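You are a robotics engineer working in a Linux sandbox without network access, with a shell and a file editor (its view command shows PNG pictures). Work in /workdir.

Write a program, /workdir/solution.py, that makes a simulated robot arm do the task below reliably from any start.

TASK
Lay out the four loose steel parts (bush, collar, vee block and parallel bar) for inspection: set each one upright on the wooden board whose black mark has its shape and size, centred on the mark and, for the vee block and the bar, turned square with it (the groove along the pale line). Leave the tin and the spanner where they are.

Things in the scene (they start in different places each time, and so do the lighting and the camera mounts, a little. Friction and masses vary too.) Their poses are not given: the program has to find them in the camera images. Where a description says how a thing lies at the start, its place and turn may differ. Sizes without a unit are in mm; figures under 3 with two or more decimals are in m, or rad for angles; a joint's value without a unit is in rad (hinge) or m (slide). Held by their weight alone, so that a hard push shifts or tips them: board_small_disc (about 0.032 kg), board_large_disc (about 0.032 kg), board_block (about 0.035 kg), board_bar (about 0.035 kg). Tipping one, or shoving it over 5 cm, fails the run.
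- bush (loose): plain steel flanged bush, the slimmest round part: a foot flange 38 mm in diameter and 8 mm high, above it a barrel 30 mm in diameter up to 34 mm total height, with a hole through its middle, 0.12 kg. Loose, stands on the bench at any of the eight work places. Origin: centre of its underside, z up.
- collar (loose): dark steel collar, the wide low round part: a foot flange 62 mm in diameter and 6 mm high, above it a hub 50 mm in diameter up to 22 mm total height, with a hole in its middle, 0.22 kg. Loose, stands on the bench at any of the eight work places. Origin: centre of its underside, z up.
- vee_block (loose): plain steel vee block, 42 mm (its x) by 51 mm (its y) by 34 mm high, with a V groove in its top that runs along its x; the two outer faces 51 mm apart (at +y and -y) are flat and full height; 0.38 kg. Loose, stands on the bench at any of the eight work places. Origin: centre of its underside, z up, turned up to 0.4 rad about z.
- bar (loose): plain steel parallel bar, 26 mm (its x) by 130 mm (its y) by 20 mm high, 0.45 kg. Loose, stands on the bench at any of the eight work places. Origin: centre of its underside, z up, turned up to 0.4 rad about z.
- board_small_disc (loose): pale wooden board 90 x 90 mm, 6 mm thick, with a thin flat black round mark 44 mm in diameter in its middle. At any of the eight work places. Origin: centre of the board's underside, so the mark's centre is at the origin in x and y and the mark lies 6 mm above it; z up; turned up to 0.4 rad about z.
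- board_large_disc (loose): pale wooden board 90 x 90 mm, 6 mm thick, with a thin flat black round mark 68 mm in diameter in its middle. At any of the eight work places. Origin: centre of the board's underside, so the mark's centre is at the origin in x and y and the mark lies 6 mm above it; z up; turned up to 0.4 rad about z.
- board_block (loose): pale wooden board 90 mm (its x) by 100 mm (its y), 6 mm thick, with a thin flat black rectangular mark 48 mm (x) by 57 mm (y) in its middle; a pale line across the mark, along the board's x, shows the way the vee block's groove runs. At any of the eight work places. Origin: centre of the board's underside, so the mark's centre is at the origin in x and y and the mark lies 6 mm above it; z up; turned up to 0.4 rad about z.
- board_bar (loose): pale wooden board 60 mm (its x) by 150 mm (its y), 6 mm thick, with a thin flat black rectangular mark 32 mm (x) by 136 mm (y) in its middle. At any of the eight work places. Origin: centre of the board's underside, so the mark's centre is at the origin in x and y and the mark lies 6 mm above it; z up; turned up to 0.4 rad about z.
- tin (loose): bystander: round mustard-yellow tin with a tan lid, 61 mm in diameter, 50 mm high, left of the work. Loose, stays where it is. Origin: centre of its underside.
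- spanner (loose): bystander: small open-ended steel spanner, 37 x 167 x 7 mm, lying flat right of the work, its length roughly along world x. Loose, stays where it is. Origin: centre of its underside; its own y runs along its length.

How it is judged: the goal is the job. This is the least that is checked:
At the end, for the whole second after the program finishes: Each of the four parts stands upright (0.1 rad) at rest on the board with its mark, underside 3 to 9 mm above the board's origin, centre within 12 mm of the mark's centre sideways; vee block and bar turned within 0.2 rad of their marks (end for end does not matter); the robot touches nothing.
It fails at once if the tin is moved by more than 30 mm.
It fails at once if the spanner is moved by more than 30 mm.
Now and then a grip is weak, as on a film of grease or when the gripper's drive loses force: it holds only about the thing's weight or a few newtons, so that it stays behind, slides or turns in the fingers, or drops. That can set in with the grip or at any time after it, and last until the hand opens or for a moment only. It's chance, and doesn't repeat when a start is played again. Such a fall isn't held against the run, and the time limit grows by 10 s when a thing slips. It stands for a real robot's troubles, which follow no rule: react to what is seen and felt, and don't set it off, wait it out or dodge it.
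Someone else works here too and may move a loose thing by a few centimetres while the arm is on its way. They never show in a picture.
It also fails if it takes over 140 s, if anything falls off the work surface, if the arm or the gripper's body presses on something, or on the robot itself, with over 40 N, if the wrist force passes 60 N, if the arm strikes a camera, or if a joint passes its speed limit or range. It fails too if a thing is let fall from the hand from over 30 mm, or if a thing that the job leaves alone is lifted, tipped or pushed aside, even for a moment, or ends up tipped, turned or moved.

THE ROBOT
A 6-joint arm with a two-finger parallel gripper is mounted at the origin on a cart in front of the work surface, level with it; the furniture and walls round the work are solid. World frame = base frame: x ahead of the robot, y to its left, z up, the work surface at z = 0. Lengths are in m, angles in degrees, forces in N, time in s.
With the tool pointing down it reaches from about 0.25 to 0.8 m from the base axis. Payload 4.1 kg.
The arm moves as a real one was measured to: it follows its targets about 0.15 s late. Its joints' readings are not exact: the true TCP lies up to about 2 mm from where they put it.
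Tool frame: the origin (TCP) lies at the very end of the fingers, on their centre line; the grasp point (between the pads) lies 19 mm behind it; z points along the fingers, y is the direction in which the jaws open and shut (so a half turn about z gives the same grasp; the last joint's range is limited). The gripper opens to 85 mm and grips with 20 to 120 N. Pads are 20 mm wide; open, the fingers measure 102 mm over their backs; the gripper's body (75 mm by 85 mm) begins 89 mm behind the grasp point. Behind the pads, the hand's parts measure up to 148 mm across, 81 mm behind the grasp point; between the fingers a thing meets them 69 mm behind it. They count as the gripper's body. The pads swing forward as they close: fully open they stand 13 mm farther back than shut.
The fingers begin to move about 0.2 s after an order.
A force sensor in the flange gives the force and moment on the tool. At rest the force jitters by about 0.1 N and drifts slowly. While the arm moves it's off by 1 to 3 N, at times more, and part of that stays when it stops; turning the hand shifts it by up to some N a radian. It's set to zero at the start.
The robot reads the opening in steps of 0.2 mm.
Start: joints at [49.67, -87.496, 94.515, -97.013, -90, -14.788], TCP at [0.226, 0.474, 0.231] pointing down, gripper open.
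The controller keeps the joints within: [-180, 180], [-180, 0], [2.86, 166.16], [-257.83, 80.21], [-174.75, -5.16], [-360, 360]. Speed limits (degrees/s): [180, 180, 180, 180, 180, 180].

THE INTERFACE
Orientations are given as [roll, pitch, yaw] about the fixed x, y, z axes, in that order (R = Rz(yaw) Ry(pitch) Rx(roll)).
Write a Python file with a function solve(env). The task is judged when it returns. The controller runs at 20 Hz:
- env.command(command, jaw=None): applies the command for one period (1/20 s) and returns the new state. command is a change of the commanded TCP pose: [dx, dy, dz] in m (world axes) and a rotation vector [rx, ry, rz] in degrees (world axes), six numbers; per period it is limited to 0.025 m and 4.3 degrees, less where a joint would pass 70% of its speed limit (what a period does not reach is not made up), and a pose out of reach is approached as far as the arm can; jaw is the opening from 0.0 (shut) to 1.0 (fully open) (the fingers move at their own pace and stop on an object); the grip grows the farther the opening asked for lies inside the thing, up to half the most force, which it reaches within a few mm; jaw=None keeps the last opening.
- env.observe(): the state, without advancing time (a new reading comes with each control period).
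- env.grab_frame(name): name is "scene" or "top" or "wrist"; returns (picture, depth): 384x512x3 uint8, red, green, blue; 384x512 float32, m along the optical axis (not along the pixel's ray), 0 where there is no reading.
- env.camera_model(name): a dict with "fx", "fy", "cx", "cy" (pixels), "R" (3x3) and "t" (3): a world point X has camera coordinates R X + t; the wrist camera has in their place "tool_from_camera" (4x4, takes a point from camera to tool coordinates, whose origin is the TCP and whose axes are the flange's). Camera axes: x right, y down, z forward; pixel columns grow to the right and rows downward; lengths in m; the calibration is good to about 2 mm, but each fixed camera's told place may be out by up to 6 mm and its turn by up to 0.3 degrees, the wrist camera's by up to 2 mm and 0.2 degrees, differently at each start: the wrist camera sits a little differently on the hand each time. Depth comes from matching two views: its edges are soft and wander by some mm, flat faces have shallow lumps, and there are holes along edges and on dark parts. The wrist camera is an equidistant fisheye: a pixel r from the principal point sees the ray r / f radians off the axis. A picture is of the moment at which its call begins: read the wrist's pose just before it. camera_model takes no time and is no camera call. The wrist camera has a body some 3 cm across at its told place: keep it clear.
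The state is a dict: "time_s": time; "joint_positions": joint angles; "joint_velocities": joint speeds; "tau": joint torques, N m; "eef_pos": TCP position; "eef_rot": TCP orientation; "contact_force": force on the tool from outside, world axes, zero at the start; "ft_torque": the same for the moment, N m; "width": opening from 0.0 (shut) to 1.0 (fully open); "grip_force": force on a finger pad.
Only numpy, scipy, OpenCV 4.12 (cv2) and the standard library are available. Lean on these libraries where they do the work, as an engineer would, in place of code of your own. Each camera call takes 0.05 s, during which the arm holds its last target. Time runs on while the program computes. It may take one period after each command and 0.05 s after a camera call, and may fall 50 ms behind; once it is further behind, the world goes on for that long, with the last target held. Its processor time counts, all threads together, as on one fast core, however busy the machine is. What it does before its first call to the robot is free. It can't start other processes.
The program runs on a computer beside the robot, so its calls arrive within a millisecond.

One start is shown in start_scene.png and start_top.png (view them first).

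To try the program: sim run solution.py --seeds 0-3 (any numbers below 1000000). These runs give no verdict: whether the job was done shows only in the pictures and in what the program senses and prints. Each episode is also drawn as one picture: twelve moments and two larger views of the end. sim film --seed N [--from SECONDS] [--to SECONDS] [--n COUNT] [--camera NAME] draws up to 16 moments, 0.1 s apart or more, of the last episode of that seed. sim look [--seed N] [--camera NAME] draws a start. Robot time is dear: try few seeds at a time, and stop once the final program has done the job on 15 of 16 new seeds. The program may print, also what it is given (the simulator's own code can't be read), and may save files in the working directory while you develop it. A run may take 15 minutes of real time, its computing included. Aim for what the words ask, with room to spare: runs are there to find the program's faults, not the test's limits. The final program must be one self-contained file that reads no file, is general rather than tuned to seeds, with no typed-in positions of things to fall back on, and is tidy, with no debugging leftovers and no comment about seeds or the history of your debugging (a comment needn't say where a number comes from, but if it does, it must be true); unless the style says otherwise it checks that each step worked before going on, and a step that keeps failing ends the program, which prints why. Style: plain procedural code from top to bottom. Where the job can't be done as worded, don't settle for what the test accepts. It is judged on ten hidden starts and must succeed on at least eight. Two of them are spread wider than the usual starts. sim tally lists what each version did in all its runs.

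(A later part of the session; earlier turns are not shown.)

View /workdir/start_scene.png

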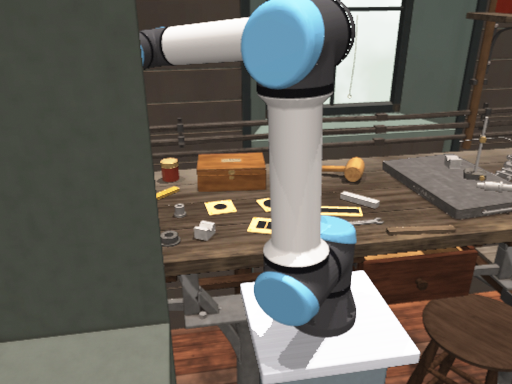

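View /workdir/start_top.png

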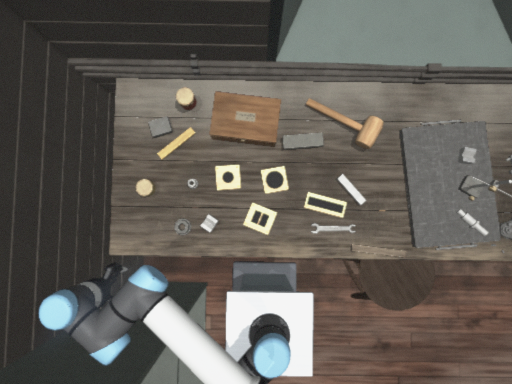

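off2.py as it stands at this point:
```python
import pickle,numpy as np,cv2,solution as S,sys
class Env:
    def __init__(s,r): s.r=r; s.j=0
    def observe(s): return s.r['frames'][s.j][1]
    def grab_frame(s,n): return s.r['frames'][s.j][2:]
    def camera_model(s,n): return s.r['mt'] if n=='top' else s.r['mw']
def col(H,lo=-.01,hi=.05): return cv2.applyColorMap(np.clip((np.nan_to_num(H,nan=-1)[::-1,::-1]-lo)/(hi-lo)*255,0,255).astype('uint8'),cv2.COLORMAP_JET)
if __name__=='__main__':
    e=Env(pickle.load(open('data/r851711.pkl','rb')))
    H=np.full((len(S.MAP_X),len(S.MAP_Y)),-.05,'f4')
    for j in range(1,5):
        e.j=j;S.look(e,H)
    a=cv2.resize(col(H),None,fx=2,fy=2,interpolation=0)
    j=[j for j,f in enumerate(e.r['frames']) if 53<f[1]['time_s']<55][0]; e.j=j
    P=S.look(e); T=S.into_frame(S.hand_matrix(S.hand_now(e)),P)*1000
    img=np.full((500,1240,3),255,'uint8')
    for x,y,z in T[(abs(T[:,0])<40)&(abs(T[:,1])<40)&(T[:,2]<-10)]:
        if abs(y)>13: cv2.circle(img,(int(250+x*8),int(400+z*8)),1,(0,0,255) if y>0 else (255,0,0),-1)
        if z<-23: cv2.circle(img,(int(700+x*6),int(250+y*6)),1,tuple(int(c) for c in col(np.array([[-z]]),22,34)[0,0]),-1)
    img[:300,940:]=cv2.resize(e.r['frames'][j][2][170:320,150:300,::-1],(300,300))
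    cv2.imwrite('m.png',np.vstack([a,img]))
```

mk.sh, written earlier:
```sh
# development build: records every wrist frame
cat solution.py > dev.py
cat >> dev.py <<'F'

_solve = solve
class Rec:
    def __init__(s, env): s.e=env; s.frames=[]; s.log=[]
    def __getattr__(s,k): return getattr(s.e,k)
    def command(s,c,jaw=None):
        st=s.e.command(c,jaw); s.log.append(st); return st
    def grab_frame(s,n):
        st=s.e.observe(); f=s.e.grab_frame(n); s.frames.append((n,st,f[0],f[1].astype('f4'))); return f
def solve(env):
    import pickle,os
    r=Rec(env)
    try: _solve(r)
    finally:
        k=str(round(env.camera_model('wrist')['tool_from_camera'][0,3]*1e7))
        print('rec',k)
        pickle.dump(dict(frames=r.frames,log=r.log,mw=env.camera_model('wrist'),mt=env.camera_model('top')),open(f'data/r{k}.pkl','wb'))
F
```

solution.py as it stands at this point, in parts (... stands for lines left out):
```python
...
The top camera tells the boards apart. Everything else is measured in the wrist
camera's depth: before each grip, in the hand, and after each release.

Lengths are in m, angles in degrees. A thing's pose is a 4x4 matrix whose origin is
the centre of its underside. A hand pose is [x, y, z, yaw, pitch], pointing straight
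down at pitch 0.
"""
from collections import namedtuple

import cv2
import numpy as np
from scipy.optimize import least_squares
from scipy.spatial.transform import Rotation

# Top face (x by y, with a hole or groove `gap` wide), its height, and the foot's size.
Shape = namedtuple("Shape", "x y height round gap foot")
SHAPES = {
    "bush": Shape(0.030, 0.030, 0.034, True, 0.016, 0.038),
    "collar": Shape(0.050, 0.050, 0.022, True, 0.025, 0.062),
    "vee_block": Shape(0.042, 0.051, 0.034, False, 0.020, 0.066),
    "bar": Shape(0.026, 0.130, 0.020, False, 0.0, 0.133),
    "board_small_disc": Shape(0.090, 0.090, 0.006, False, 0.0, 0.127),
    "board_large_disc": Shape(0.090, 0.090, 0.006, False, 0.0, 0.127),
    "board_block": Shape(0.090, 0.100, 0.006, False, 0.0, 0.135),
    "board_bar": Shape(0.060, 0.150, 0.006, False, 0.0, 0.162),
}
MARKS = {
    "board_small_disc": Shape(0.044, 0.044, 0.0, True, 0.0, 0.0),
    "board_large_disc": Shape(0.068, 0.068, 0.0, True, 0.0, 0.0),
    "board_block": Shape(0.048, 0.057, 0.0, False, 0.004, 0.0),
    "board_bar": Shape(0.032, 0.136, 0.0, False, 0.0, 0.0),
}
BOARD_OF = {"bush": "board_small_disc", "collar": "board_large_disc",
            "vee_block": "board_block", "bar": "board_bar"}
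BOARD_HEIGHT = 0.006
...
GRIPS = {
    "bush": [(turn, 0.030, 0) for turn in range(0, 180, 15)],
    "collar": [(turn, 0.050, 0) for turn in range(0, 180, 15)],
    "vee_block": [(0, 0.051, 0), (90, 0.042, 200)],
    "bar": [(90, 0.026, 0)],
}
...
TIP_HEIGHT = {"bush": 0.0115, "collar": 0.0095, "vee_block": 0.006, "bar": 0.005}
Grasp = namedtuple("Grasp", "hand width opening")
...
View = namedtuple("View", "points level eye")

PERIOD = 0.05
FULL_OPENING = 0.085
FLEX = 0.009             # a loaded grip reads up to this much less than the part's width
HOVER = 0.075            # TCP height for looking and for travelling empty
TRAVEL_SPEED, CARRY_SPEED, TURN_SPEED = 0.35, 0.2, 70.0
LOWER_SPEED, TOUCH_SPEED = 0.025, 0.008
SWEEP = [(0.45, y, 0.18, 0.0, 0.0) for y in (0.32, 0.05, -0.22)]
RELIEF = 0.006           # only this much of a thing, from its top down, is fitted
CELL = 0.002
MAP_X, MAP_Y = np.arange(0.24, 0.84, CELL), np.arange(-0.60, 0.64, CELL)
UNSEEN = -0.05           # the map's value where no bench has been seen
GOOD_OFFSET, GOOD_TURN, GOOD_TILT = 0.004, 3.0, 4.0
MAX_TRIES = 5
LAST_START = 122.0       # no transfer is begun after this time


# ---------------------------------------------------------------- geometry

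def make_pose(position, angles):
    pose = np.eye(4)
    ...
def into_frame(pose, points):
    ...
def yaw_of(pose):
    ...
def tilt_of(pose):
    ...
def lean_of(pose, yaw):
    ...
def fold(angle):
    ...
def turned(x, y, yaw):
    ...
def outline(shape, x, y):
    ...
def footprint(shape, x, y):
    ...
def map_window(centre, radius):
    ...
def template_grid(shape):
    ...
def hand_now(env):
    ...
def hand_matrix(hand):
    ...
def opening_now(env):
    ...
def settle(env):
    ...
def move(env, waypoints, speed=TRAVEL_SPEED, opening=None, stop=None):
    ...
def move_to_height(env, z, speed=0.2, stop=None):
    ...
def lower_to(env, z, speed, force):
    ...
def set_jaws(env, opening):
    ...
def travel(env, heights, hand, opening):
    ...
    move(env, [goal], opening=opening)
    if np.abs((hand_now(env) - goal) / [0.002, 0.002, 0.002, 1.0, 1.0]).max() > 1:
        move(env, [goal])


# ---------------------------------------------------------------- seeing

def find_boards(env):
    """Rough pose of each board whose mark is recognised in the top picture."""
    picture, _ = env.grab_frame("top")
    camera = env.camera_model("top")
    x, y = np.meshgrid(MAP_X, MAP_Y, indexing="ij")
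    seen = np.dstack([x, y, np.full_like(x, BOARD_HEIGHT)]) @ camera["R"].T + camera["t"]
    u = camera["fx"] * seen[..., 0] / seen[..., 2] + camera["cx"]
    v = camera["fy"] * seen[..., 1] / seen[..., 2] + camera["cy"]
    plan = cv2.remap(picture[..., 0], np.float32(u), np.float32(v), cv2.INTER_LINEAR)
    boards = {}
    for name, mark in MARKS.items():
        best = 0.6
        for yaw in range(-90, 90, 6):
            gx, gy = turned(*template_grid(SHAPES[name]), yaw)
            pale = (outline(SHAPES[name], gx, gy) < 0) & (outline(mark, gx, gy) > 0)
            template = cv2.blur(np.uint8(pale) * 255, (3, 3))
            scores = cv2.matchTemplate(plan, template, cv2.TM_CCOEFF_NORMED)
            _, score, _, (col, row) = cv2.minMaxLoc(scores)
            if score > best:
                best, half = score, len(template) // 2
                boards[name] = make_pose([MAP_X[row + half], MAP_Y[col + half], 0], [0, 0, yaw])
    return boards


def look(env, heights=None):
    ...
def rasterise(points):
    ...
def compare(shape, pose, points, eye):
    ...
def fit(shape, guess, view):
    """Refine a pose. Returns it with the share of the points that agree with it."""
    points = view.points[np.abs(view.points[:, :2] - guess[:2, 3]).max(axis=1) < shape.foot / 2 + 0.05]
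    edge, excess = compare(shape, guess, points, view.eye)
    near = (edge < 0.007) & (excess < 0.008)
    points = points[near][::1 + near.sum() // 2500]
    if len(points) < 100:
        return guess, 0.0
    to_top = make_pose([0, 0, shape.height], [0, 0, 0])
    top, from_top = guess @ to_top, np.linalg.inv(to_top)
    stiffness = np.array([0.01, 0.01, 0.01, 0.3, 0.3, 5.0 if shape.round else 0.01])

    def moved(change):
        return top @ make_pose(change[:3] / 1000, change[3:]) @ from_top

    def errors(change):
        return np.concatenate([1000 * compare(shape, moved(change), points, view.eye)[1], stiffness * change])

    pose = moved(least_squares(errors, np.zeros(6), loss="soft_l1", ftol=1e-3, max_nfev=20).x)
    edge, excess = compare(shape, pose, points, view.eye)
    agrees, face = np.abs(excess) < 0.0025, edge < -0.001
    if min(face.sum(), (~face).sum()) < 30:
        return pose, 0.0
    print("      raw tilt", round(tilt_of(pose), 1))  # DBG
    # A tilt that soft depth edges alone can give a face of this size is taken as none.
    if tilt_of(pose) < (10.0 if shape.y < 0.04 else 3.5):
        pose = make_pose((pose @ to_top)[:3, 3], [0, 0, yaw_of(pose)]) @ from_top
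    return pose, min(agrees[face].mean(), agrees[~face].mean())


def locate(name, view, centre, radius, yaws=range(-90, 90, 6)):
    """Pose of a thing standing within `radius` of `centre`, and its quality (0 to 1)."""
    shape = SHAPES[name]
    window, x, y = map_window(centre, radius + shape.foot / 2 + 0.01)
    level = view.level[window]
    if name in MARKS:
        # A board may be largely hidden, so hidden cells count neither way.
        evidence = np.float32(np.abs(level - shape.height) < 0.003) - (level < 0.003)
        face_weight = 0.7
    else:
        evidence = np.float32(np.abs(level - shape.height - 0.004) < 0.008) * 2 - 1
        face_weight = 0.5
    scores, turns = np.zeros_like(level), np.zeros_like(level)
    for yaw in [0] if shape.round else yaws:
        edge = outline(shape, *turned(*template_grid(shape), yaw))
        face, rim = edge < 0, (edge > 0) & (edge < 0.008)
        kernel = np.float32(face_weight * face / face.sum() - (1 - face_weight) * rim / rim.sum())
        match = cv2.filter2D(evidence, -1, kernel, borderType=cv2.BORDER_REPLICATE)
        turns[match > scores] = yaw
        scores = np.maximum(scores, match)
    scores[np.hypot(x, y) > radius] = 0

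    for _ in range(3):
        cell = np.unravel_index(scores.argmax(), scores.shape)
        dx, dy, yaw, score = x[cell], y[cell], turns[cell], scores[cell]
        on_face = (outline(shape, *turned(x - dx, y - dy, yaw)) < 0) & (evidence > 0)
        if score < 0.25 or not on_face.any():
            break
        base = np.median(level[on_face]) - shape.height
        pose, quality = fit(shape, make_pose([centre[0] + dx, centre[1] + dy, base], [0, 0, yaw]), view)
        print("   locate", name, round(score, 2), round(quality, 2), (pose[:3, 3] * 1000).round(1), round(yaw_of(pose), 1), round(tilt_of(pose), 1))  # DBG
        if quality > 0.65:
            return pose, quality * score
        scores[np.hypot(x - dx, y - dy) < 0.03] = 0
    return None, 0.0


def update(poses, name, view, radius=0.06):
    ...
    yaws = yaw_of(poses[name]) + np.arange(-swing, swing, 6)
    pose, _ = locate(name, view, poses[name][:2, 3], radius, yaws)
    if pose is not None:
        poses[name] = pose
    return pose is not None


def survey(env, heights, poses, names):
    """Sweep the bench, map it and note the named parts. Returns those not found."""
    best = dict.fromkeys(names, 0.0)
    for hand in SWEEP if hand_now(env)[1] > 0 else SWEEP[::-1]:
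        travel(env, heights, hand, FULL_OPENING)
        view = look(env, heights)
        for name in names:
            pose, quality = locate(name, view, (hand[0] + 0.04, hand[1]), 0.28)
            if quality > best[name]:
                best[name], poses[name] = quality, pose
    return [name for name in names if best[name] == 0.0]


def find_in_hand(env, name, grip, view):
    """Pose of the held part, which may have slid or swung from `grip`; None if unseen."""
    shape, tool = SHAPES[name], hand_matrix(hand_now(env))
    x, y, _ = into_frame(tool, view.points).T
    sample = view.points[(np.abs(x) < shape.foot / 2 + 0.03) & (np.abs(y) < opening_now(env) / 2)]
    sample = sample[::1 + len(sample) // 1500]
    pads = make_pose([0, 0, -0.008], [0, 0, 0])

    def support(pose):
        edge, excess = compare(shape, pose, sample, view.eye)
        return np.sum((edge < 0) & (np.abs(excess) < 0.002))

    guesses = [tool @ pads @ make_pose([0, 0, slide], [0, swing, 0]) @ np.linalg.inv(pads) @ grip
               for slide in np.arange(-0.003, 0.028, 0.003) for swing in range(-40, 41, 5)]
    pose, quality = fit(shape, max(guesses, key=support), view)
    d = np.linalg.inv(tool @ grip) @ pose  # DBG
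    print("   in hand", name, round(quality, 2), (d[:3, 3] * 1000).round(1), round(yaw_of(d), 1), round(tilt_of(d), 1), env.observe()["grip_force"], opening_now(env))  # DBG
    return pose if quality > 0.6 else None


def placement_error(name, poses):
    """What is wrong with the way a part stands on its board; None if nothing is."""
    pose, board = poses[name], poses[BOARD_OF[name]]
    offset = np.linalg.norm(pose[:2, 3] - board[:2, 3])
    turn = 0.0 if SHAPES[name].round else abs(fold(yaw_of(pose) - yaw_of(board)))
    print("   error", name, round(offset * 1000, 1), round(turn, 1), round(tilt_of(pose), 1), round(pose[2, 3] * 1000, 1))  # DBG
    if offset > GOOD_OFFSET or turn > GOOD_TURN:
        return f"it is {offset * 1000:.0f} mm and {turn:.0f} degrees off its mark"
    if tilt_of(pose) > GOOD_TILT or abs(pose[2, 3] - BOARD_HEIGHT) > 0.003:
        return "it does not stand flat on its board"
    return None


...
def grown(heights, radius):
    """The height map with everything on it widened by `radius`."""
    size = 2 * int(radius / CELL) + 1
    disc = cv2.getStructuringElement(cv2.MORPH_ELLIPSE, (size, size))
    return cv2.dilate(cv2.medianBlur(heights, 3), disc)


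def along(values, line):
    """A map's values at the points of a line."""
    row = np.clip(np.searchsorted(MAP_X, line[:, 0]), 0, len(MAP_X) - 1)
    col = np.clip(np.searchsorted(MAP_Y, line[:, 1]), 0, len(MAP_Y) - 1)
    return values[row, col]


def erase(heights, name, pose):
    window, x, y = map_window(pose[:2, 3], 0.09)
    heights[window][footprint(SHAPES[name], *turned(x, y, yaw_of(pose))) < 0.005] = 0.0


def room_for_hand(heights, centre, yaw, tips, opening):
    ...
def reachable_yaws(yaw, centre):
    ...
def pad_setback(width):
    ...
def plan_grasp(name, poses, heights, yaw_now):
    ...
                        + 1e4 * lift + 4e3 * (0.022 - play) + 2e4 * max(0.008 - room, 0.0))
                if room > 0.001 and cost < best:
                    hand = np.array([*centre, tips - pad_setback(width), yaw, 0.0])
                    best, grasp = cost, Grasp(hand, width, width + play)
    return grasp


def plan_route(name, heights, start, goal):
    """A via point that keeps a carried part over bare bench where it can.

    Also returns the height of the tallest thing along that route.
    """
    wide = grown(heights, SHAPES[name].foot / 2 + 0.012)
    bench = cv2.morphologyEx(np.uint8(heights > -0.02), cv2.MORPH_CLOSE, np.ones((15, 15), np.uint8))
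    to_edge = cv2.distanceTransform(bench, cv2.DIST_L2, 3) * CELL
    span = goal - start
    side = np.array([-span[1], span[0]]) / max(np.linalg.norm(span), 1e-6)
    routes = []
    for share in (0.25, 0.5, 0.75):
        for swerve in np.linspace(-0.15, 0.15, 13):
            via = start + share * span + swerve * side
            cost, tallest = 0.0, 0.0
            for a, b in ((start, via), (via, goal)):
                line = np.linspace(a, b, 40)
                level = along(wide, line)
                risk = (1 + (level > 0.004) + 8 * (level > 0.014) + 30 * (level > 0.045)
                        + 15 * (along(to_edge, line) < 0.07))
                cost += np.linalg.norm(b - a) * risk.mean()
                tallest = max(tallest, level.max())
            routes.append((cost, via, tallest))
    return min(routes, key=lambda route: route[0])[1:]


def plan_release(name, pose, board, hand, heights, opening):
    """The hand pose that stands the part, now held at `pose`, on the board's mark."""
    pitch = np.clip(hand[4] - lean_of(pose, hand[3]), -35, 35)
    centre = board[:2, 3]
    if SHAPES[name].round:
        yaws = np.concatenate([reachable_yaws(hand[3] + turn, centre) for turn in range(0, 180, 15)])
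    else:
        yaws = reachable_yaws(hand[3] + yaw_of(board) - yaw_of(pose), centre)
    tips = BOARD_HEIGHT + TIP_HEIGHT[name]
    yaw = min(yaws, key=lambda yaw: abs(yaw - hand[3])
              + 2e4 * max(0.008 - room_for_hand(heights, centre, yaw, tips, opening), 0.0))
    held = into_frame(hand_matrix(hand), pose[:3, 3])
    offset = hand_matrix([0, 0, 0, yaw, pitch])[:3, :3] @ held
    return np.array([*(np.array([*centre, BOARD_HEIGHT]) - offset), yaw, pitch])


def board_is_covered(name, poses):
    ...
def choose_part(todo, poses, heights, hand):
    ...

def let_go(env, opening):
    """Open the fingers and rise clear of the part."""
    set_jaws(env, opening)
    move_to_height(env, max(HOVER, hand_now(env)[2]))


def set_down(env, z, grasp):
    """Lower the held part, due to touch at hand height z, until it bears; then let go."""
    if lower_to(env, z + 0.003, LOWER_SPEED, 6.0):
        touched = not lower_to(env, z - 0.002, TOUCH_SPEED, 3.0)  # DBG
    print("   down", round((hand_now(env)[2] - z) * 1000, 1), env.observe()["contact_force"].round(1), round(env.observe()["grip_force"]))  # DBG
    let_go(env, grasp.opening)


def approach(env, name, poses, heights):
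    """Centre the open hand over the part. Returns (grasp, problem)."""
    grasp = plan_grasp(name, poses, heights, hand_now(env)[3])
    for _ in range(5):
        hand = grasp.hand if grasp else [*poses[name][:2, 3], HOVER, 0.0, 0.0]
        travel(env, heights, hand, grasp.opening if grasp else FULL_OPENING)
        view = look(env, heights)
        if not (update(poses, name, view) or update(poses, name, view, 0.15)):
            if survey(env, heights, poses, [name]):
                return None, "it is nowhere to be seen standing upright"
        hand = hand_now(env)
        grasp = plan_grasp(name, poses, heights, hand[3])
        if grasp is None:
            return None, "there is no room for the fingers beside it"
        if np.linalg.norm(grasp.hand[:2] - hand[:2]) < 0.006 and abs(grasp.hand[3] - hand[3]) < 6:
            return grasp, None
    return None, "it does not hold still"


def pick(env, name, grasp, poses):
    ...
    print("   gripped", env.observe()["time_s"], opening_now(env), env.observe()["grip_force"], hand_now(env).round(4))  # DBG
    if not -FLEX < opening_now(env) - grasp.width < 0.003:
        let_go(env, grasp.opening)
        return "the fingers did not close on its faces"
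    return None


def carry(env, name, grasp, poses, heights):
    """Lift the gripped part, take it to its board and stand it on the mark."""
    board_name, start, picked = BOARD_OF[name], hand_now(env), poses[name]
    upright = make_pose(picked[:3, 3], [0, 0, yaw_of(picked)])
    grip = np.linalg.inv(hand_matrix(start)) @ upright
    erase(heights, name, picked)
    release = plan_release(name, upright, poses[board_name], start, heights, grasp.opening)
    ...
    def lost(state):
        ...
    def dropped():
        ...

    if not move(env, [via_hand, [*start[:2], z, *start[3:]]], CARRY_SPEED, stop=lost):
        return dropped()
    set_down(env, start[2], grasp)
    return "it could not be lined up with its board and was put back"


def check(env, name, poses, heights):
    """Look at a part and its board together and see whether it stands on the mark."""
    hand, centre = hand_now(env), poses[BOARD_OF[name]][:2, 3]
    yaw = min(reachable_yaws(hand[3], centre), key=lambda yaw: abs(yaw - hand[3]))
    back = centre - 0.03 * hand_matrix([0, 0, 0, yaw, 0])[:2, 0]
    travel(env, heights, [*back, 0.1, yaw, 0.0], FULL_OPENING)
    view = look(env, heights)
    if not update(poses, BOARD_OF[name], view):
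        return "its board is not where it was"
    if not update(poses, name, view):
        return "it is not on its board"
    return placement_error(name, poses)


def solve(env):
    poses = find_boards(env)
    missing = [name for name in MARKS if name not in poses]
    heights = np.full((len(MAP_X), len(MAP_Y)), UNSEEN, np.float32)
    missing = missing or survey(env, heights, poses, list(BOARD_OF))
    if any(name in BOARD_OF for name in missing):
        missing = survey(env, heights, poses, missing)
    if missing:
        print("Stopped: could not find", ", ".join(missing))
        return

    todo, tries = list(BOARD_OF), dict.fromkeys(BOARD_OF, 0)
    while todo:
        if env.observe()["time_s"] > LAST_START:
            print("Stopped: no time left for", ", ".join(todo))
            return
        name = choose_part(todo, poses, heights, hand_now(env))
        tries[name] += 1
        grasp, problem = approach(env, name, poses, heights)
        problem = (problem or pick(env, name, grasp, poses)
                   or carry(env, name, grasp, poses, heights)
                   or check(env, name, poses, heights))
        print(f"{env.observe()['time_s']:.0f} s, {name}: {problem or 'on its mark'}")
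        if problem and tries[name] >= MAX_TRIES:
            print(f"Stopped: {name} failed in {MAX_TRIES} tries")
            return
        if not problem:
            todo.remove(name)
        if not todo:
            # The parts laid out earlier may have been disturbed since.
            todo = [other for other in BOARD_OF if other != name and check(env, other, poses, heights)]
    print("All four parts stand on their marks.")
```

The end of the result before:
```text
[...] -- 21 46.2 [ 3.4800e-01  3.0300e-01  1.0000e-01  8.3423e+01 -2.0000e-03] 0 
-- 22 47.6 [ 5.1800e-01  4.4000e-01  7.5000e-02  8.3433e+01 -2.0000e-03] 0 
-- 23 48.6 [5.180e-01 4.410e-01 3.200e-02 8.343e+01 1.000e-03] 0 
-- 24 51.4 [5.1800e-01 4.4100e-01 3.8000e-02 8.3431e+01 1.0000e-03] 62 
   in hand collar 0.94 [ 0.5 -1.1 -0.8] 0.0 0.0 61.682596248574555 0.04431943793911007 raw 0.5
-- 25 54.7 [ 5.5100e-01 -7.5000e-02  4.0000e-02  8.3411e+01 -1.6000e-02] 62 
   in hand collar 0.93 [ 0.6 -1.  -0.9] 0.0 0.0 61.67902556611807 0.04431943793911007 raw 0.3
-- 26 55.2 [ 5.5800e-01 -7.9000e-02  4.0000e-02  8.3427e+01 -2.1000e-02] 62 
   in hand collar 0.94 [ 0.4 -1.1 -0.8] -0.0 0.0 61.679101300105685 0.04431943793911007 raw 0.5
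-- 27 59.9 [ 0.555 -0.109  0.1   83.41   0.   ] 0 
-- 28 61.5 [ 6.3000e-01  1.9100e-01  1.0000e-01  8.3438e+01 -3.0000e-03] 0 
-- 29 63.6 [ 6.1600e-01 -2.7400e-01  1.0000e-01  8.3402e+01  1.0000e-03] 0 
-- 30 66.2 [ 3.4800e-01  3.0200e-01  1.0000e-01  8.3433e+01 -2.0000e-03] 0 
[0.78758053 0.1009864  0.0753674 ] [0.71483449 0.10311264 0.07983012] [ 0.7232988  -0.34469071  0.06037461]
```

```bash
cd /workdir; python3 - <<'E'
s=open('solution.py').read()
def rep(a,b):
    global s
    assert s.count(a)==1,(a,s.count(a))
    s=s.replace(a,b)
rep('''    print("      raw tilt", round(tilt_of(pose), 1))  # DBG
    # A tilt that soft depth edges alone can give a face of this size is taken as none.
    if tilt_of(pose) < (10.0 if shape.y < 0.04 else 3.5):
''','''    if tilt_of(pose) < TILT_NOISE:
''')
rep("GOOD_OFFSET, GOOD_TURN, GOOD_TILT = 0.004, 3.0, 4.0","TILT_NOISE = 4.0         # a smaller measured tilt is taken as none\nGOOD_FIT = 0.72\nGOOD_OFFSET, GOOD_TURN = 0.004, 3.0")
rep("tilt_of(pose) > GOOD_TILT","tilt_of(pose) >= TILT_NOISE")
rep("if quality > 0.65:","if quality > GOOD_FIT:")
rep("if quality > 0.6 else","if quality > GOOD_FIT else")
open('solution.py','w').write(s)
E
cat > mk2.sh <<'E'
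sh mk.sh; cp dev.py drop.py
cat >> drop.py <<'F'

_rng=np.random.default_rng()
def _cmd(s,c,jaw=None):
    d=s.__dict__; st=s.e.observe()
    done=d.setdefault('done',set())
    if jaw is not None: d['p0']=None; d['jaw']=jaw
    if st['grip_force']>50 and jaw is None:
        w=st['width']*85; n=26 if w<23.5 else 30 if w<30 else 50 if w<46 else 51
        if d.get('p0') is None: d['p0']=st['eef_pos'].copy(); d['far']=_rng.uniform(0.04,0.26)
        dist=np.linalg.norm(st['eef_pos'][:2]-d['p0'][:2])
        if n not in done and (dist>d['far'] or (dist>0.04 and c[2]<-0.0009)):
            done.add(n); jaw=(n+_rng.uniform(0.0,1.2))/85; d['t']=st['time_s']+_rng.choice([0.1,0.15,0.5,0.5])
            print('   SLACK',n,round(st['time_s'],2),st['eef_pos'].round(3),round(jaw*85,1),round(d['t']-st['time_s'],2))
    if d.get('t') and st['time_s']>d['t']-0.01 and jaw is None: jaw=d['jaw']; d['t']=None
    st=s.e.command(c,jaw); s.log.append(st); return st
Rec.command=_cmd
F
E
sh mk2.sh; sim run drop.py --seeds 5-7 > o2.txt; grep -v "locate\|gripped\|route" o2.txt
```

```text
seed 5: stopped at 106.25 s: the program stopped with an error, or used up its computing time (106.25 s, 4.15 s of it while the program computed)
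  peaks (forces smoothed over 0.04 s; joint_speed as a share of its limit): {'wrist_N': 14.54, 'joint_speed': 0.4}
  printed:
    Traceback (most recent call last):
      File "/workdir/drop.py", line 740, in solve
        pickle.dump(dict(frames=r.frames,log=r.log,mw=env.camera_model('wrist'),mt=env.camera_model('top')),open(f'data/r{k}.pkl','wb'))
        ~~~~~~~~~~~^^^^^^^^^^^^^^^^^^^^^^^^^^^^^^^^^^^^^^^^^^^^^^^^^^^^^^^^^^^^^^^^^^^^^^^^^^^^^^^^^^^^^^^^^^^^^^^^^^^^^^^^^^^^^^^^^^^^^
    OSError: [Errno 27] File too large
       in hand bar 0.97 [ 2.7 -0.1  0. ] 0.3 0.0 59.724605083465576 0.021677985948477755
       SLACK 26 13.36 [0.475 0.112 0.065] 26.7 0.15
       lost at 14.1583 [4.9100e-01 2.2900e-01 6.5000e-02 9.0651e+01 2.0000e-03]
    15 s, bar: it slipped out of the fingers
       in hand vee_block 0.96 [-0.2 -1.8  0. ] 0.1 0.1 62.268130760639906 0.04745070257611241
       SLACK 51 21.31 [0.521 0.151 0.069] 51.4 0.5
       in hand vee_block 0.0 [ 77.1 -14.3 124.8] -13.2 55.8 0.0 0.03709344262295082
       lost at 22.4583 [  0.449   0.059   0.069 -12.524  -0.021]
    23 s, vee_block: it slipped out of the fingers
       in hand vee_block 0.97 [-0.3 -1.9  0. ] -0.1 0.0 62.33214582956862 0.0479324355971897
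       in hand vee_block 0.95 [-0.2 -1.7  0. ] 0.1 0.1 62.29028100322466 0.0479324355971897
       in hand vee_block 0.97 [-0.1 -1.7  0.1] 0.1 0.1 62.293457872001454 0.0479324355971897
       down 0.2 [ 4.3 -0.9  0.1] 63
       error vee_block 0.7 1.1 0.0 5.9
    38 s, vee_block: on its mark
       in hand bush 0.93 [-0.2 -0.4  0.3] -0.1 0.1 60.353361874831535 0.025290983606557377
       SLACK 30 44.83 [0.542 0.057 0.046] 30.9 0.5
       lost at 45.875 [ 5.7700e-01 -9.7000e-02  4.6000e-02 -1.8138e+01 -1.2000e-02]
    47 s, bush: it slipped out of the fingers
       in hand bush 0.91 [-0.1 -1.2  0.2] 0.0 0.1 60.221834713452154 0.025290983606557377
       in hand bush 0.95 [-0.1 -1.   0.3] 0.0 0.1 60.2227187433391 0.025290983606557377
       in hand bush 0.93 [-0.  -1.3  0.3] 0.0 0.1 60.22152687412927 0.025290983606557377
       down 0.7 [ 3.  -1.1  2.2] 61
       error bush 1.1 0.0 0.0 6.0
    64 s, bush: on its mark
       in hand collar 0.92 [ 0.2 -2.4 -0.1] -0.0 0.1 61.460563824512064 0.04407857142857143
       SLACK 50 70.72 [ 0.508 -0.054  0.04 ] 51.0 0.15
       lost at 71.525 [ 0.579  0.032  0.04  -0.019 -0.022]
    73 s, collar: it slipped out of the fingers
       in hand collar 0.92 [ 0.8 -1.4 -0.4] 0.0 7.5 63.98579862085171 0.04335597189695551
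       in hand collar 0.92 [-0.7 -3.6 -3.1] 0.0 0.1 63.98400562349707 0.04335597189695551
       in hand collar 0.93 [-0.8 -3.4 -3.1] 0.0 0.1 63.986168783158064 0.04335597189695551
       down 0.9 [ 2.9 -0.6  2.5] 64
       error collar 1.5 0.0 0.0 6.0
    83 s, collar: on its mark
    91 s, bar: the fingers did not close on its faces
    96 s, bar: the fingers did not close on its faces
    101 s, bar: the fingers did not close on its faces
    106 s, bar: the fingers did not close on its faces
    Stopped: bar failed in 5 tries
    rec 851721
seed 6: ran (94.02 s, 3.82 s of it while the program computed)
  peaks (forces smoothed over 0.04 s; joint_speed as a share of its limit): {'wrist_N': 22.85, 'joint_speed': 0.3}
  printed:
       in hand collar 0.92 [ 0.5 -1.8 -0.1] -0.0 0.1 61.35231867670541 0.04407857142857143
       SLACK 50 12.31 [0.6   0.043 0.04 ] 51.1 0.1
       in hand collar 0.95 [-10.7   2.6 -26.3] 0.0 0.1 0.0 0.03612997658079625
       lost at 12.8083 [ 0.607  0.071  0.04   0.    -0.016]
    14 s, collar: it slipped out of the fingers
       in hand collar 0.92 [ 0.2 -1.3 -0.3] -0.0 0.1 61.400925831258064 0.04407857142857143
       in hand collar 0.92 [-0.  -1.4 -0. ] -0.0 0.1 61.397793454671046 0.04407857142857143
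       down 0.4 [ 2.1 -4.   1.6] 62
       error collar 0.8 0.0 0.0 5.9
    25 s, collar: on its mark
       in hand vee_block 0.98 [ 0.1 -1.  -0.2] 0.6 0.1 62.23138825153001 0.04769156908665105
       in hand vee_block 0.97 [ 0.1 -1.4 -0. ] 0.6 0.1 62.24100780207664 0.04769156908665105
       SLACK 51 32.51 [0.539 0.43  0.045] 51.6 0.5
       down 28.6 [ 1.1 -5.2 20.5] 10
       error vee_block 11.9 15.9 0.0 5.8
    35 s, vee_block: it is 12 mm and 16 degrees off its mark
       in hand vee_block 0.97 [-0.4 -1.  -0.2] 1.0 0.1 62.47654180275276 0.04769156908665105
       in hand vee_block 0.97 [-0.5 -0.9 -0. ] 1.2 0.1 62.487862184643745 0.04769156908665105
       down 0.1 [ 2.  -1.8 -1.1] 63
       error vee_block 0.4 0.5 0.0 5.9
    47 s, vee_block: on its mark
       in hand bar 0.97 [-1.3 -0.2 -0.2] 0.1 0.1 59.55085337162018 0.021677985948477755
       SLACK 26 53.03 [0.505 0.176 0.037] 26.8 0.5
       in hand bar 0.83 [ -7.3  -1.  -44.9] 3.9 15.4 0.0 0.012043325526932084
       lost at 54.1 [ 4.5500e-01  5.2000e-02  3.8000e-02 -7.8236e+01 -4.6000e-02]
    55 s, bar: it slipped out of the fingers
       in hand bar 0.97 [-0.6 -0.1 -0.1] 0.1 0.1 59.75874491385184 0.021196252927400468
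       in hand bar 0.97 [-0.6  0.1 -0.1] 0.3 0.0 59.75890218978748 0.021196252927400468
       down 0.1 [-0.3 -7.1 -0.3] 60
       error bar 0.5 0.3 0.0 6.0
    66 s, bar: on its mark
       in hand bush 0.94 [-1.1 -0.1  0.1] -0.0 0.0 59.233682966732886 0.025290983606557377
       SLACK 30 73.28 [ 0.393 -0.006  0.046] 31.0 0.5
       lost at 74.375 [ 4.2200e-01 -1.8400e-01  4.6000e-02 -7.3629e+01 -1.0000e-03]
    76 s, bush: it slipped out of the fingers
       in hand bush 0.95 [-1.  -0.2  0.2] 0.0 0.1 59.22920570941642 0.025290983606557377
       in hand bush 0.93 [-1.2 -0.1  0.3] -0.0 0.1 59.23402608779725 0.025290983606557377
       down 0.7 [ 0.6 -7.1  2.1] 60
       error bush 1.0 0.0 0.0 6.0
    87 s, bush: on its mark
       error collar 0.4 0.0 0.0 6.0
       error vee_block 0.6 0.1 0.0 5.9
       error bar 0.3 0.1 0.0 6.0
    All four parts stand on their marks.
    rec 851705
seed 7: ran (93.32 s, 3.77 s of it while the program computed)
  peaks (forces smoothed over 0.04 s; joint_speed as a share of its limit): {'wrist_N': 33.19, 'joint_speed': 0.4}
  printed:
       in hand collar 0.92 [ 0.6 -1.1 -0.1] 0.0 0.1 61.371660713411984 0.04407857142857143
       in hand collar 0.91 [ 0.2 -1.1  0.1] -0.0 0.1 61.36619054697803 0.04407857142857143
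       SLACK 50 12.55 [ 0.506 -0.201  0.039] 50.5 0.5
       down 11.2 [ 2.5 -0.8  8. ] 60
       error collar 8.3 0.0 0.0 6.0
    16 s, collar: it is 8 mm and 0 degrees off its mark
       in hand collar 0.92 [ 0.3 -0.8 -0.2] 0.0 0.1 61.36425663367845 0.04407857142857143
       in hand collar 0.91 [ 0.3 -0.9  0. ] 0.0 0.1 61.36406545992941 0.04407857142857143
       down 0.4 [ 0.4 -2.6  1.5] 62
       error collar 0.7 0.0 0.0 6.0
    25 s, collar: on its mark
       in hand vee_block 0.98 [ 0.8  0.1 -0.1] 0.3 0.1 62.30178834870458 0.04769156908665105
       SLACK 51 31.48 [ 0.417 -0.045  0.046] 51.0 0.1
       lost at 32.2333 [  0.355   0.029   0.047 -17.559  -0.052]
    33 s, vee_block: it slipped out of the fingers
       in hand vee_block 0.97 [ 0.6 -0.1 -0.2] 0.7 0.2 62.311841966584325 0.04769156908665105
       in hand vee_block 0.96 [ 0.7 -0.5  0.1] 0.6 0.1 62.30635802261531 0.04769156908665105
       down 0.1 [-0.1 -2.1 -1.2] 63
       error vee_block 0.8 0.5 0.0 5.9
    47 s, vee_block: on its mark
       in hand bar 0.96 [ 0.2  0.  -0.2] 0.5 0.1 59.90811467170715 0.021677985948477755
       SLACK 26 53.32 [0.578 0.094 0.037] 27.2 0.5
       in hand bar 0.98 [ -1.3   4.6 -26.4] 5.1 0.0 0.0 0.02721791569086651
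       lost at 54.4167 [ 5.7200e-01  4.3000e-02  5.0000e-02 -9.2276e+01 -3.6000e-02]
    56 s, bar: it slipped out of the fingers
       in hand bar 0.96 [ 0.1 -0.2 -0.2] 0.7 0.0 59.407769351573734 0.021677985948477755
       in hand bar 0.96 [ 0.2 -0.2 -0.1] 0.3 0.0 59.39493968998249 0.021677985948477755
       down 0.2 [-3.2 -2.7  0.6] 60
       error bar 0.5 0.3 0.0 6.1
    66 s, bar: on its mark
       in hand bush 0.94 [ 0.2 -0.4  0.2] 0.0 0.0 59.26697191139226 0.025290983606557377
       SLACK 30 71.66 [0.463 0.057 0.046] 30.8 0.15
       lost at 72.4083 [ 4.6800e-01  1.6300e-01  4.6000e-02 -8.7999e+01 -3.0000e-03]
    74 s, bush: it slipped out of the fingers
       in hand bush 0.92 [0.1 0.5 0.4] -0.8 13.9 59.471391462850534 0.025050117096018735
       in hand bush 0.92 [0.2 0.2 0.4] -0.8 13.7 59.480106524654275 0.025050117096018735
       in hand bush 0.91 [-1.3  0.2  0.2] -0.2 13.5 59.44670361187036 0.025050117096018735
       down 1.2 [-4.9 -3.   5.6] 60
       error bush 0.7 0.0 0.0 6.1
    85 s, bush: on its mark
       error collar 0.4 0.0 0.0 6.0
       error vee_block 1.0 0.4 0.0 5.9
       error bar 0.8 0.3 0.0 6.1
    All four parts stand on their marks.
    rec 851699
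seed 5 drawn, picture: /workdir/pics/film_14_5.png
seed 6 drawn, picture: /workdir/pics/film_14_6.png
seed 7 drawn, picture: /workdir/pics/film_14_7.png
3 run
```

```bash
cd /workdir; awk '/^seed 5: /,/^seed 6: /' o2.txt | grep "bar\|route" | cut -c1-130; sim film --seed 5 --from 13.2 --to 14.4 --n 12 --camera wrist; sim film --seed 6 --from 32.3 --to 33.6 --n 12 --camera wrist
```

View /workdir/pics/film_14_5.png

```text
       locate bar 0.28 0.23 [500.8 215.9  -5.8] -19.3 25.6
       locate bar 0.28 0.1 [513.6 271.2  28.5] -58.2 73.4
       locate bar 0.27 0.16 [510.1 304.8   1.6] -5.3 7.7
       locate bar 0.88 0.92 [ 441.  -129.7    0. ] -29.4 0.0
       locate bar 0.92 0.96 [ 4.423e+02 -1.283e+02  3.000e-01] -30.0 0.0
       locate bar 0.93 0.95 [ 4.420e+02 -1.266e+02  1.000e-01] -30.3 0.0
       locate bar 0.93 0.98 [ 4.417e+02 -1.260e+02  1.000e-01] -30.2 0.0
       route [0.461 0.012] 0.035 0.065 [5.17000e-01 4.28000e-01 1.10000e-02 1.07882e+02 1.00000e-03]
       in hand bar 0.97 [ 2.7 -0.1  0. ] 0.3 0.0 59.724605083465576 0.021677985948477755
    15 s, bar: it slipped out of the fingers
       route [0.525 0.151] 0.034 0.069 [  0.448   0.059   0.016 -12.539  -0.042]
       route [0.498 0.065] 0.007 0.046 [ 4.4800e-01  5.9000e-02  1.0000e-02 -1.2933e+01 -3.6000e-02]
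       route [0.523 0.142] 0.007 0.046 [ 5.7700e-01 -9.7000e-02  1.7000e-02 -1.8121e+01 -7.8000e-02]
       route [ 0.559 -0.046] 0.007 0.046 [ 0.577 -0.098  0.017 -0.009 -0.079]
       route [ 0.463 -0.107] 0.007 0.04 [ 0.589  0.043  0.013 -0.023 -0.1  ]
       route [0.559 0.005] 0.007 0.042 [ 0.588  0.042  0.016 -0.02  -0.122]
       locate bar 0.59 0.93 [453.9 182.8   5.5] -5.0 20.8
       locate bar 0.76 0.8 [451.9 185.4   5.9] -5.2 0.0
       locate bar 0.79 0.82 [452.4 185.8   5.8] -4.1 4.3
    91 s, bar: the fingers did not close on its faces
       locate bar 0.78 0.79 [451.7 185.8   5.8] -4.0 0.0
       locate bar 0.78 0.8 [451.6 186.    5.8] -4.1 0.0
    96 s, bar: the fingers did not close on its faces
       locate bar 0.78 0.78 [451.6 185.8   5.8] -3.8 0.0
       locate bar 0.77 0.82 [453.  185.6   5.8] -3.2 4.0
    101 s, bar: the fingers did not close on its faces
       locate bar 0.78 0.81 [452.  185.6   5.7] -3.6 0.0
       locate bar 0.79 0.82 [452.8 186.    5.8] -3.2 4.8
    106 s, bar: the fingers did not close on its faces
    Stopped: bar failed in 5 tries
picture: /workdir/pics/part_1_5.png
picture: /workdir/pics/part_2_6.png
```

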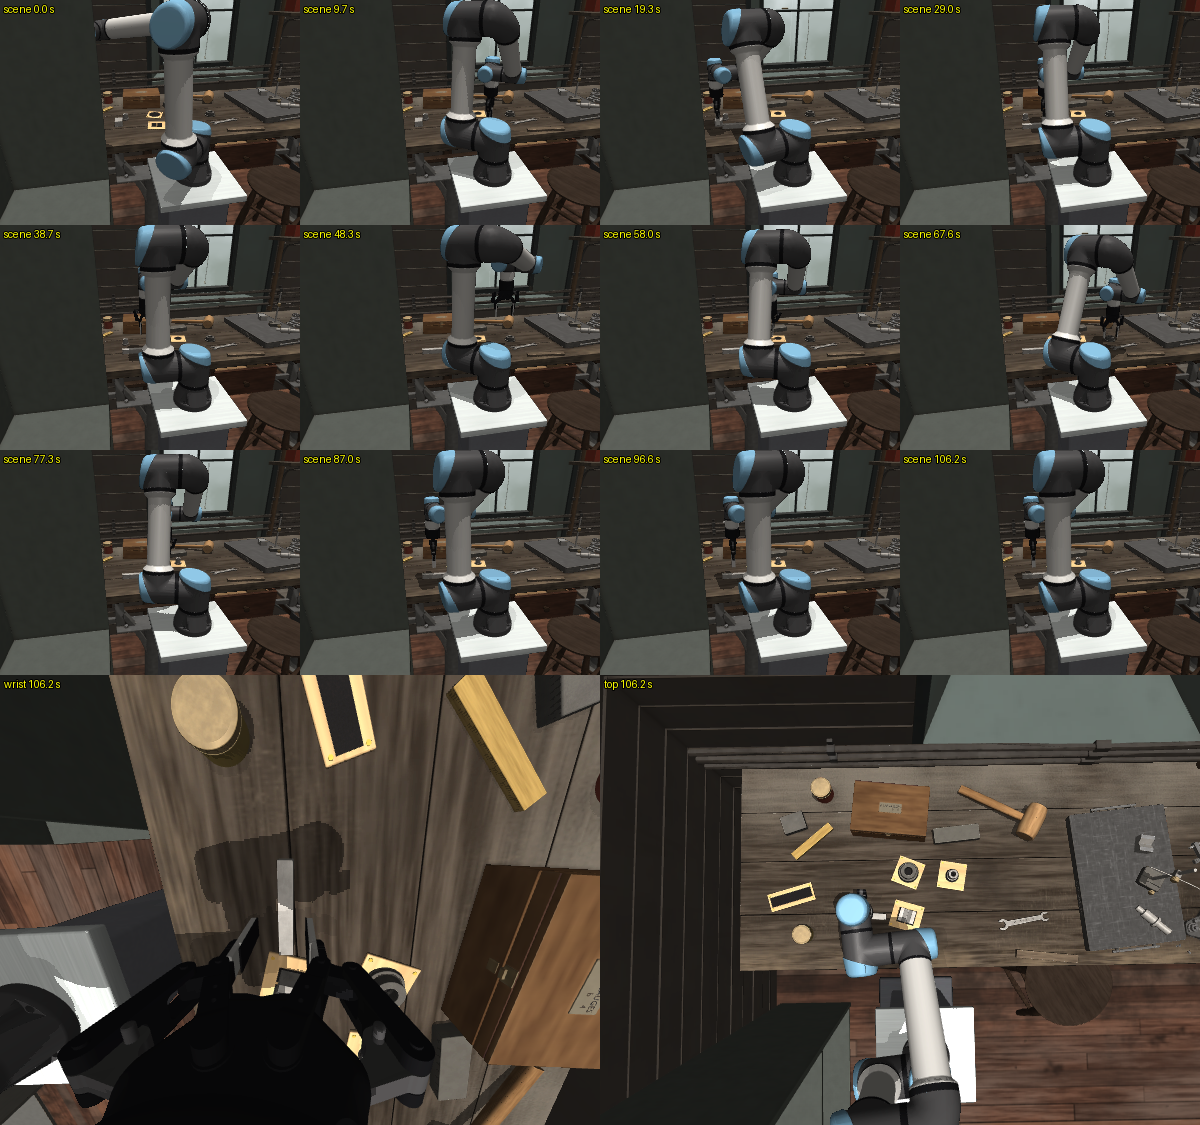

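```bash
cd /workdir; python3 - <<'E'
s=open('solution.py').read()
def rep(a,b):
    global s
    assert s.count(a)==1,(a,s.count(a))
    s=s.replace(a,b)
def between(a,b,new):
    global s
    i=s.index(a); j=s.index(b,i) if b else len(s)
    s=s[:i]+new+s[j:]
rep("SWEEP = [(0.45, y, 0.18, 0.0, 0.0) for y in (0.32, 0.05, -0.22)]","CARRY_HEIGHT = 0.042     # least height of a carried part's underside\nSWEEP_X, SWEEP_Y, SWEEP_Z = (0.45, 0.56, 0.36), (0.32, 0.05, -0.22), 0.18")
rep("LAST_START = 122.0       # no transfer is begun after this time","LAST_START = 125.0       # nothing new is begun after this time")
between("def survey(","def find_in_hand",'''def survey(env, heights, poses, names):
    """Sweep the bench, map it and note the named parts. Returns those not found."""
    for x in SWEEP_X:
        best = dict.fromkeys(names, 0.0)
        for y in sorted(SWEEP_Y, reverse=bool(hand_now(env)[1] > 0)):
            travel(env, heights, [x, y, SWEEP_Z, 0.0, 0.0], FULL_OPENING)
            view = look(env, heights)
            for name in names:
                pose, quality = locate(name, view, (x + 0.04, y), 0.28)
                if quality > best[name]:
                    best[name], poses[name] = quality, pose
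        names = [name for name in names if best[name] == 0.0]
        if not names:
            break
    return names


''')
between("def along(","def erase",'''def along(values, line):
    """A map's values at the points of a line."""
    row = np.clip(np.searchsorted(MAP_X, line[..., 0]), 0, len(MAP_X) - 1)
    col = np.clip(np.searchsorted(MAP_Y, line[..., 1]), 0, len(MAP_Y) - 1)
    return values[row, col]


''')
between("def plan_route","def plan_release",'''def plan_route(name, pose, heights, start, goal):
    """Hand poses from start to goal that keep the held part over bare bench where they can.

    The route is as low as what stands along it allows, so a slip does little harm.
    """
    shape = SHAPES[name]
    spine = (shape.y - shape.x) / 2     # the part is treated as a row of discs along its y
    beneath = grown(heights, shape.foot / 2 - spine + 0.005)
    beside = grown(heights, shape.foot / 2 - spine + 0.025)
    bench = cv2.morphologyEx(np.uint8(heights > -0.02), cv2.MORPH_CLOSE, np.ones((15, 15), np.uint8))
    to_edge = cv2.distanceTransform(bench, cv2.DIST_L2, 3) * CELL
    risk = (1 + (beneath > 0.004) + 15 * (beneath > 0.014) + 5 * (beside > 0.014)
            + 40 * (beside > 0.045) + 10 * (to_edge < 0.05))

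    span = goal[:2] - start[:2]
    side = np.array([-span[1], span[0]]) / max(np.linalg.norm(span), 1e-6)
    steps = np.linspace(0, 1, 80)
    angles = np.radians(yaw_of(pose) + (goal[3] - start[3]) * steps)
    discs = np.linspace(-spine, spine, 5)[:, None, None] * np.column_stack([-np.sin(angles), np.cos(angles)])
    routes = []
    for first, second in product(np.linspace(-0.15, 0.15, 13), repeat=2):
        corners = np.array([start[:2], start[:2] + 0.2 * span + first * side,
                            start[:2] + 0.8 * span + second * side, goal[:2]])
        run = np.concatenate([[0.0], np.cumsum(np.linalg.norm(np.diff(corners, axis=0), axis=1) + 1e-6)])
        swept = discs + np.column_stack([np.interp(steps * run[-1], run, axis) for axis in corners.T])
        cost = run[-1] * along(risk, swept).max(axis=0).mean()
        routes.append((cost, corners, run / run[-1], along(beside, swept).max()))
    _, corners, shares, tallest = min(routes, key=lambda route: route[0])
    z = start[2] - pose[2, 3] + max(CARRY_HEIGHT, tallest + 0.018)
    print("   route", _.round(2), corners.round(2).tolist(), round(tallest, 3), round(z, 3), round(start[3]), round(goal[3]))  # DBG
    return np.array([[*corner, z, start[3] + (goal[3] - start[3]) * share, 0.0]
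                     for corner, share in zip(corners, shares)])


''')
rep("from collections import namedtuple\n","from collections import namedtuple\nfrom itertools import product\n")
between("def set_down(","def approach",'''def set_down(env, z, grasp):
    """Lower the held part, due to touch at hand height z, until it bears; then let go."""
    lower_to(env, z + 0.003, LOWER_SPEED, 6.0)
    lower_to(env, z - 0.002, TOUCH_SPEED, 3.0)
    print("   down", round((hand_now(env)[2] - z) * 1000, 1), env.observe()["contact_force"].round(1), round(env.observe()["grip_force"]))  # DBG
    let_go(env, grasp.opening)


''')
between("def carry(","def check(",'''def hand_is_empty(state, grasp):
    return state["grip_force"] < 1.0 and state["width"] * FULL_OPENING < grasp.width - FLEX


def after_drop(env, name, grasp, poses, heights):
    """Open the hand and see where the part has come to lie."""
    print("   lost at", env.observe()["time_s"], hand_now(env).round(3))  # DBG
    let_go(env, grasp.opening)
    poses[name] = make_pose([*hand_now(env)[:2], 0.0], [0, 0, yaw_of(poses[name])])
    update(poses, name, look(env, heights), 0.15)
    return "it slipped out of the fingers"


def carry(env, name, grasp, poses, heights):
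    """Lift the gripped part, take it to its board and stand it on the mark."""
    board, start, picked = BOARD_OF[name], hand_now(env), poses[name]
    upright = make_pose(picked[:3, 3], [0, 0, yaw_of(picked)])
    grip = np.linalg.inv(hand_matrix(start)) @ upright
    erase(heights, name, picked)
    release = plan_release(name, upright, poses[board], start, heights, grasp.opening)
    route = plan_route(name, upright, heights, start, release)
    z = route[0, 2]

    move_to_height(env, z, 0.12)
    pose = find_in_hand(env, name, grip, look(env))
    if hand_is_empty(env.observe(), grasp):
        return after_drop(env, name, grasp, poses, heights)
    sunk = 0.0 if pose is None else z - start[2] - (pose[2, 3] - picked[2, 3])
    if pose is None or sunk > 0.006 or abs(lean_of(pose, start[3]) - lean_of(picked, start[3])) > 12:
        set_down(env, start[2] + sunk, grasp)
        return "it slid in the fingers as it was lifted"

    # Over the board, measure the board and the held part together until they line up.
    path, radius = route[1:], 0.06
    for _ in range(6):
        move(env, path, CARRY_SPEED, stop=lambda state: hand_is_empty(state, grasp))
        view, hand = look(env), hand_now(env)
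        if hand_is_empty(env.observe(), grasp):
            return after_drop(env, name, grasp, poses, heights)
        if not update(poses, board, view, radius):
            # Back off, so that the hand hides less of the board.
            path, radius = [[*(hand[:2] - 0.02 * hand_matrix(hand)[:2, 0]), *hand[2:]]], 0.085
            continue
        pose = find_in_hand(env, name, grip, view)
        if pose is None:
            pose = hand_matrix(hand) @ grip
        release = plan_release(name, pose, poses[board], hand, heights, grasp.opening)
        path = [[*release[:2], max(z, release[2] + 0.015), *release[3:]]]
        if np.linalg.norm(release[:2] - hand[:2]) < 0.008 and np.abs(release[3:] - hand[3:]).max() < 6:
            move(env, path, CARRY_SPEED)
            set_down(env, release[2], grasp)
            poses[name] = poses[board].copy()
            return None

    if not move(env, route[::-1], CARRY_SPEED, stop=lambda state: hand_is_empty(state, grasp)):
        return after_drop(env, name, grasp, poses, heights)
    set_down(env, start[2], grasp)
    return "it could not be lined up with its board and was put back"


''')
between("def solve(env):",None,'''def solve(env):
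    poses = find_boards(env)
    heights = np.full((len(MAP_X), len(MAP_Y)), UNSEEN, np.float32)
    survey(env, heights, poses, list(BOARD_OF))
    if any(name not in poses for name in MARKS):
        # The arm stands elsewhere now and may no longer hide the board.
        poses = {**find_boards(env), **poses}
    missing = [name for name in SHAPES if name not in poses]
    if missing:
        print("Stopped: could not find", ", ".join(missing))
        return

    todo, tries = list(BOARD_OF), dict.fromkeys(BOARD_OF, 0)
    while todo:
        if env.observe()["time_s"] > LAST_START:
            print("Stopped: no time left for", ", ".join(todo))
            return
        name = choose_part(todo, poses, heights, hand_now(env))
        tries[name] += 1
        grasp, problem = approach(env, name, poses, heights)
        problem = (problem or pick(env, name, grasp, poses)
                   or carry(env, name, grasp, poses, heights)
                   or check(env, name, poses, heights))
        print(f"{env.observe()['time_s']:.0f} s, {name}: {problem or 'on its mark'}")
        if problem and tries[name] >= MAX_TRIES:
            print(f"Stopped: {name} failed in {MAX_TRIES} tries; the last time {problem}")
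            return
        if not problem:
            todo.remove(name)
        if not todo and env.observe()["time_s"] < LAST_START:
            # The parts laid out earlier may have been disturbed since.
            todo = [other for other in BOARD_OF if other != name and check(env, other, poses, heights)]
    print("All four parts stand on their marks.")
''')
open('solution.py','w').write(s)
E
sed -i "s/s.frames.append((n,st,f\[0\],f\[1\].astype('f4')))/s.frames.append((n,st,f[0] if n=='top' else None,f[1].astype('f2' if 0 else 'f4')))/" mk.sh
sed -i "s/frames=r.frames/frames=r.frames[:70]/" mk.sh
cat > off4.py <<'E'
from off2 import *
import glob
s=open('solution.py').read()
s=s.replace('''            _, score, _, (col, row)''','''            h=len(template)//2; ALL[name]=np.maximum(ALL.get(name,0),np.pad(scores,h))
            _, score, _, (col, row)''')
G={'ALL':{}};exec(s,G)
for f in sorted(glob.glob('data/*.pkl')):
    try: r=pickle.load(open(f,'rb'))
    except Exception: continue
    if 'frames' not in r: r['frames']=[('top',None,*r['top'][0])]
    G['ALL'].clear(); G['find_boards'](Env(r)); o=[]
    for n,a in G['ALL'].items():
        i,j=np.unravel_index(a.argmax(),a.shape); b=a.copy(); b[max(i-25,0):i+25,max(j-25,0):j+25]=0; o.append(f'{n[6:]} {a.max():.2f}/{b.max():.2f}')
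    print(f,o)
E
python3 off4.py
```

```text
data/p0.pkl ['small_disc 0.97/0.77', 'large_disc 0.95/0.80', 'block 0.97/0.84', 'bar 0.89/0.65']
data/p1.pkl ['small_disc 0.97/0.77', 'large_disc 0.92/0.81', 'block 0.95/0.81', 'bar 0.90/0.60']
data/p2.pkl ['small_disc 0.96/0.77', 'large_disc 0.91/0.78', 'block 0.95/0.81', 'bar 0.92/0.62']
data/p3.pkl ['small_disc 0.97/0.77', 'large_disc 0.94/0.80', 'block 0.95/0.84', 'bar 0.91/0.61']
data/r851697.pkl ['small_disc 0.97/0.78', 'large_disc 0.94/0.83', 'block 0.96/0.83', 'bar 0.80/0.61']
data/r851699.pkl ['small_disc 0.97/0.73', 'large_disc 0.94/0.77', 'block 0.94/0.83', 'bar 0.84/0.56']
data/r851704.pkl ['small_disc 0.97/0.77', 'large_disc 0.94/0.80', 'block 0.95/0.84', 'bar 0.91/0.61']
data/r851705.pkl ['small_disc 0.98/0.78', 'large_disc 0.95/0.83', 'block 0.98/0.82', 'bar 0.95/0.61']
data/r851711.pkl ['small_disc 0.97/0.77', 'large_disc 0.92/0.81', 'block 0.95/0.81', 'bar 0.90/0.60']
data/r851720.pkl ['small_disc 0.96/0.77', 'large_disc 0.91/0.78', 'block 0.95/0.81', 'bar 0.92/0.62']
```

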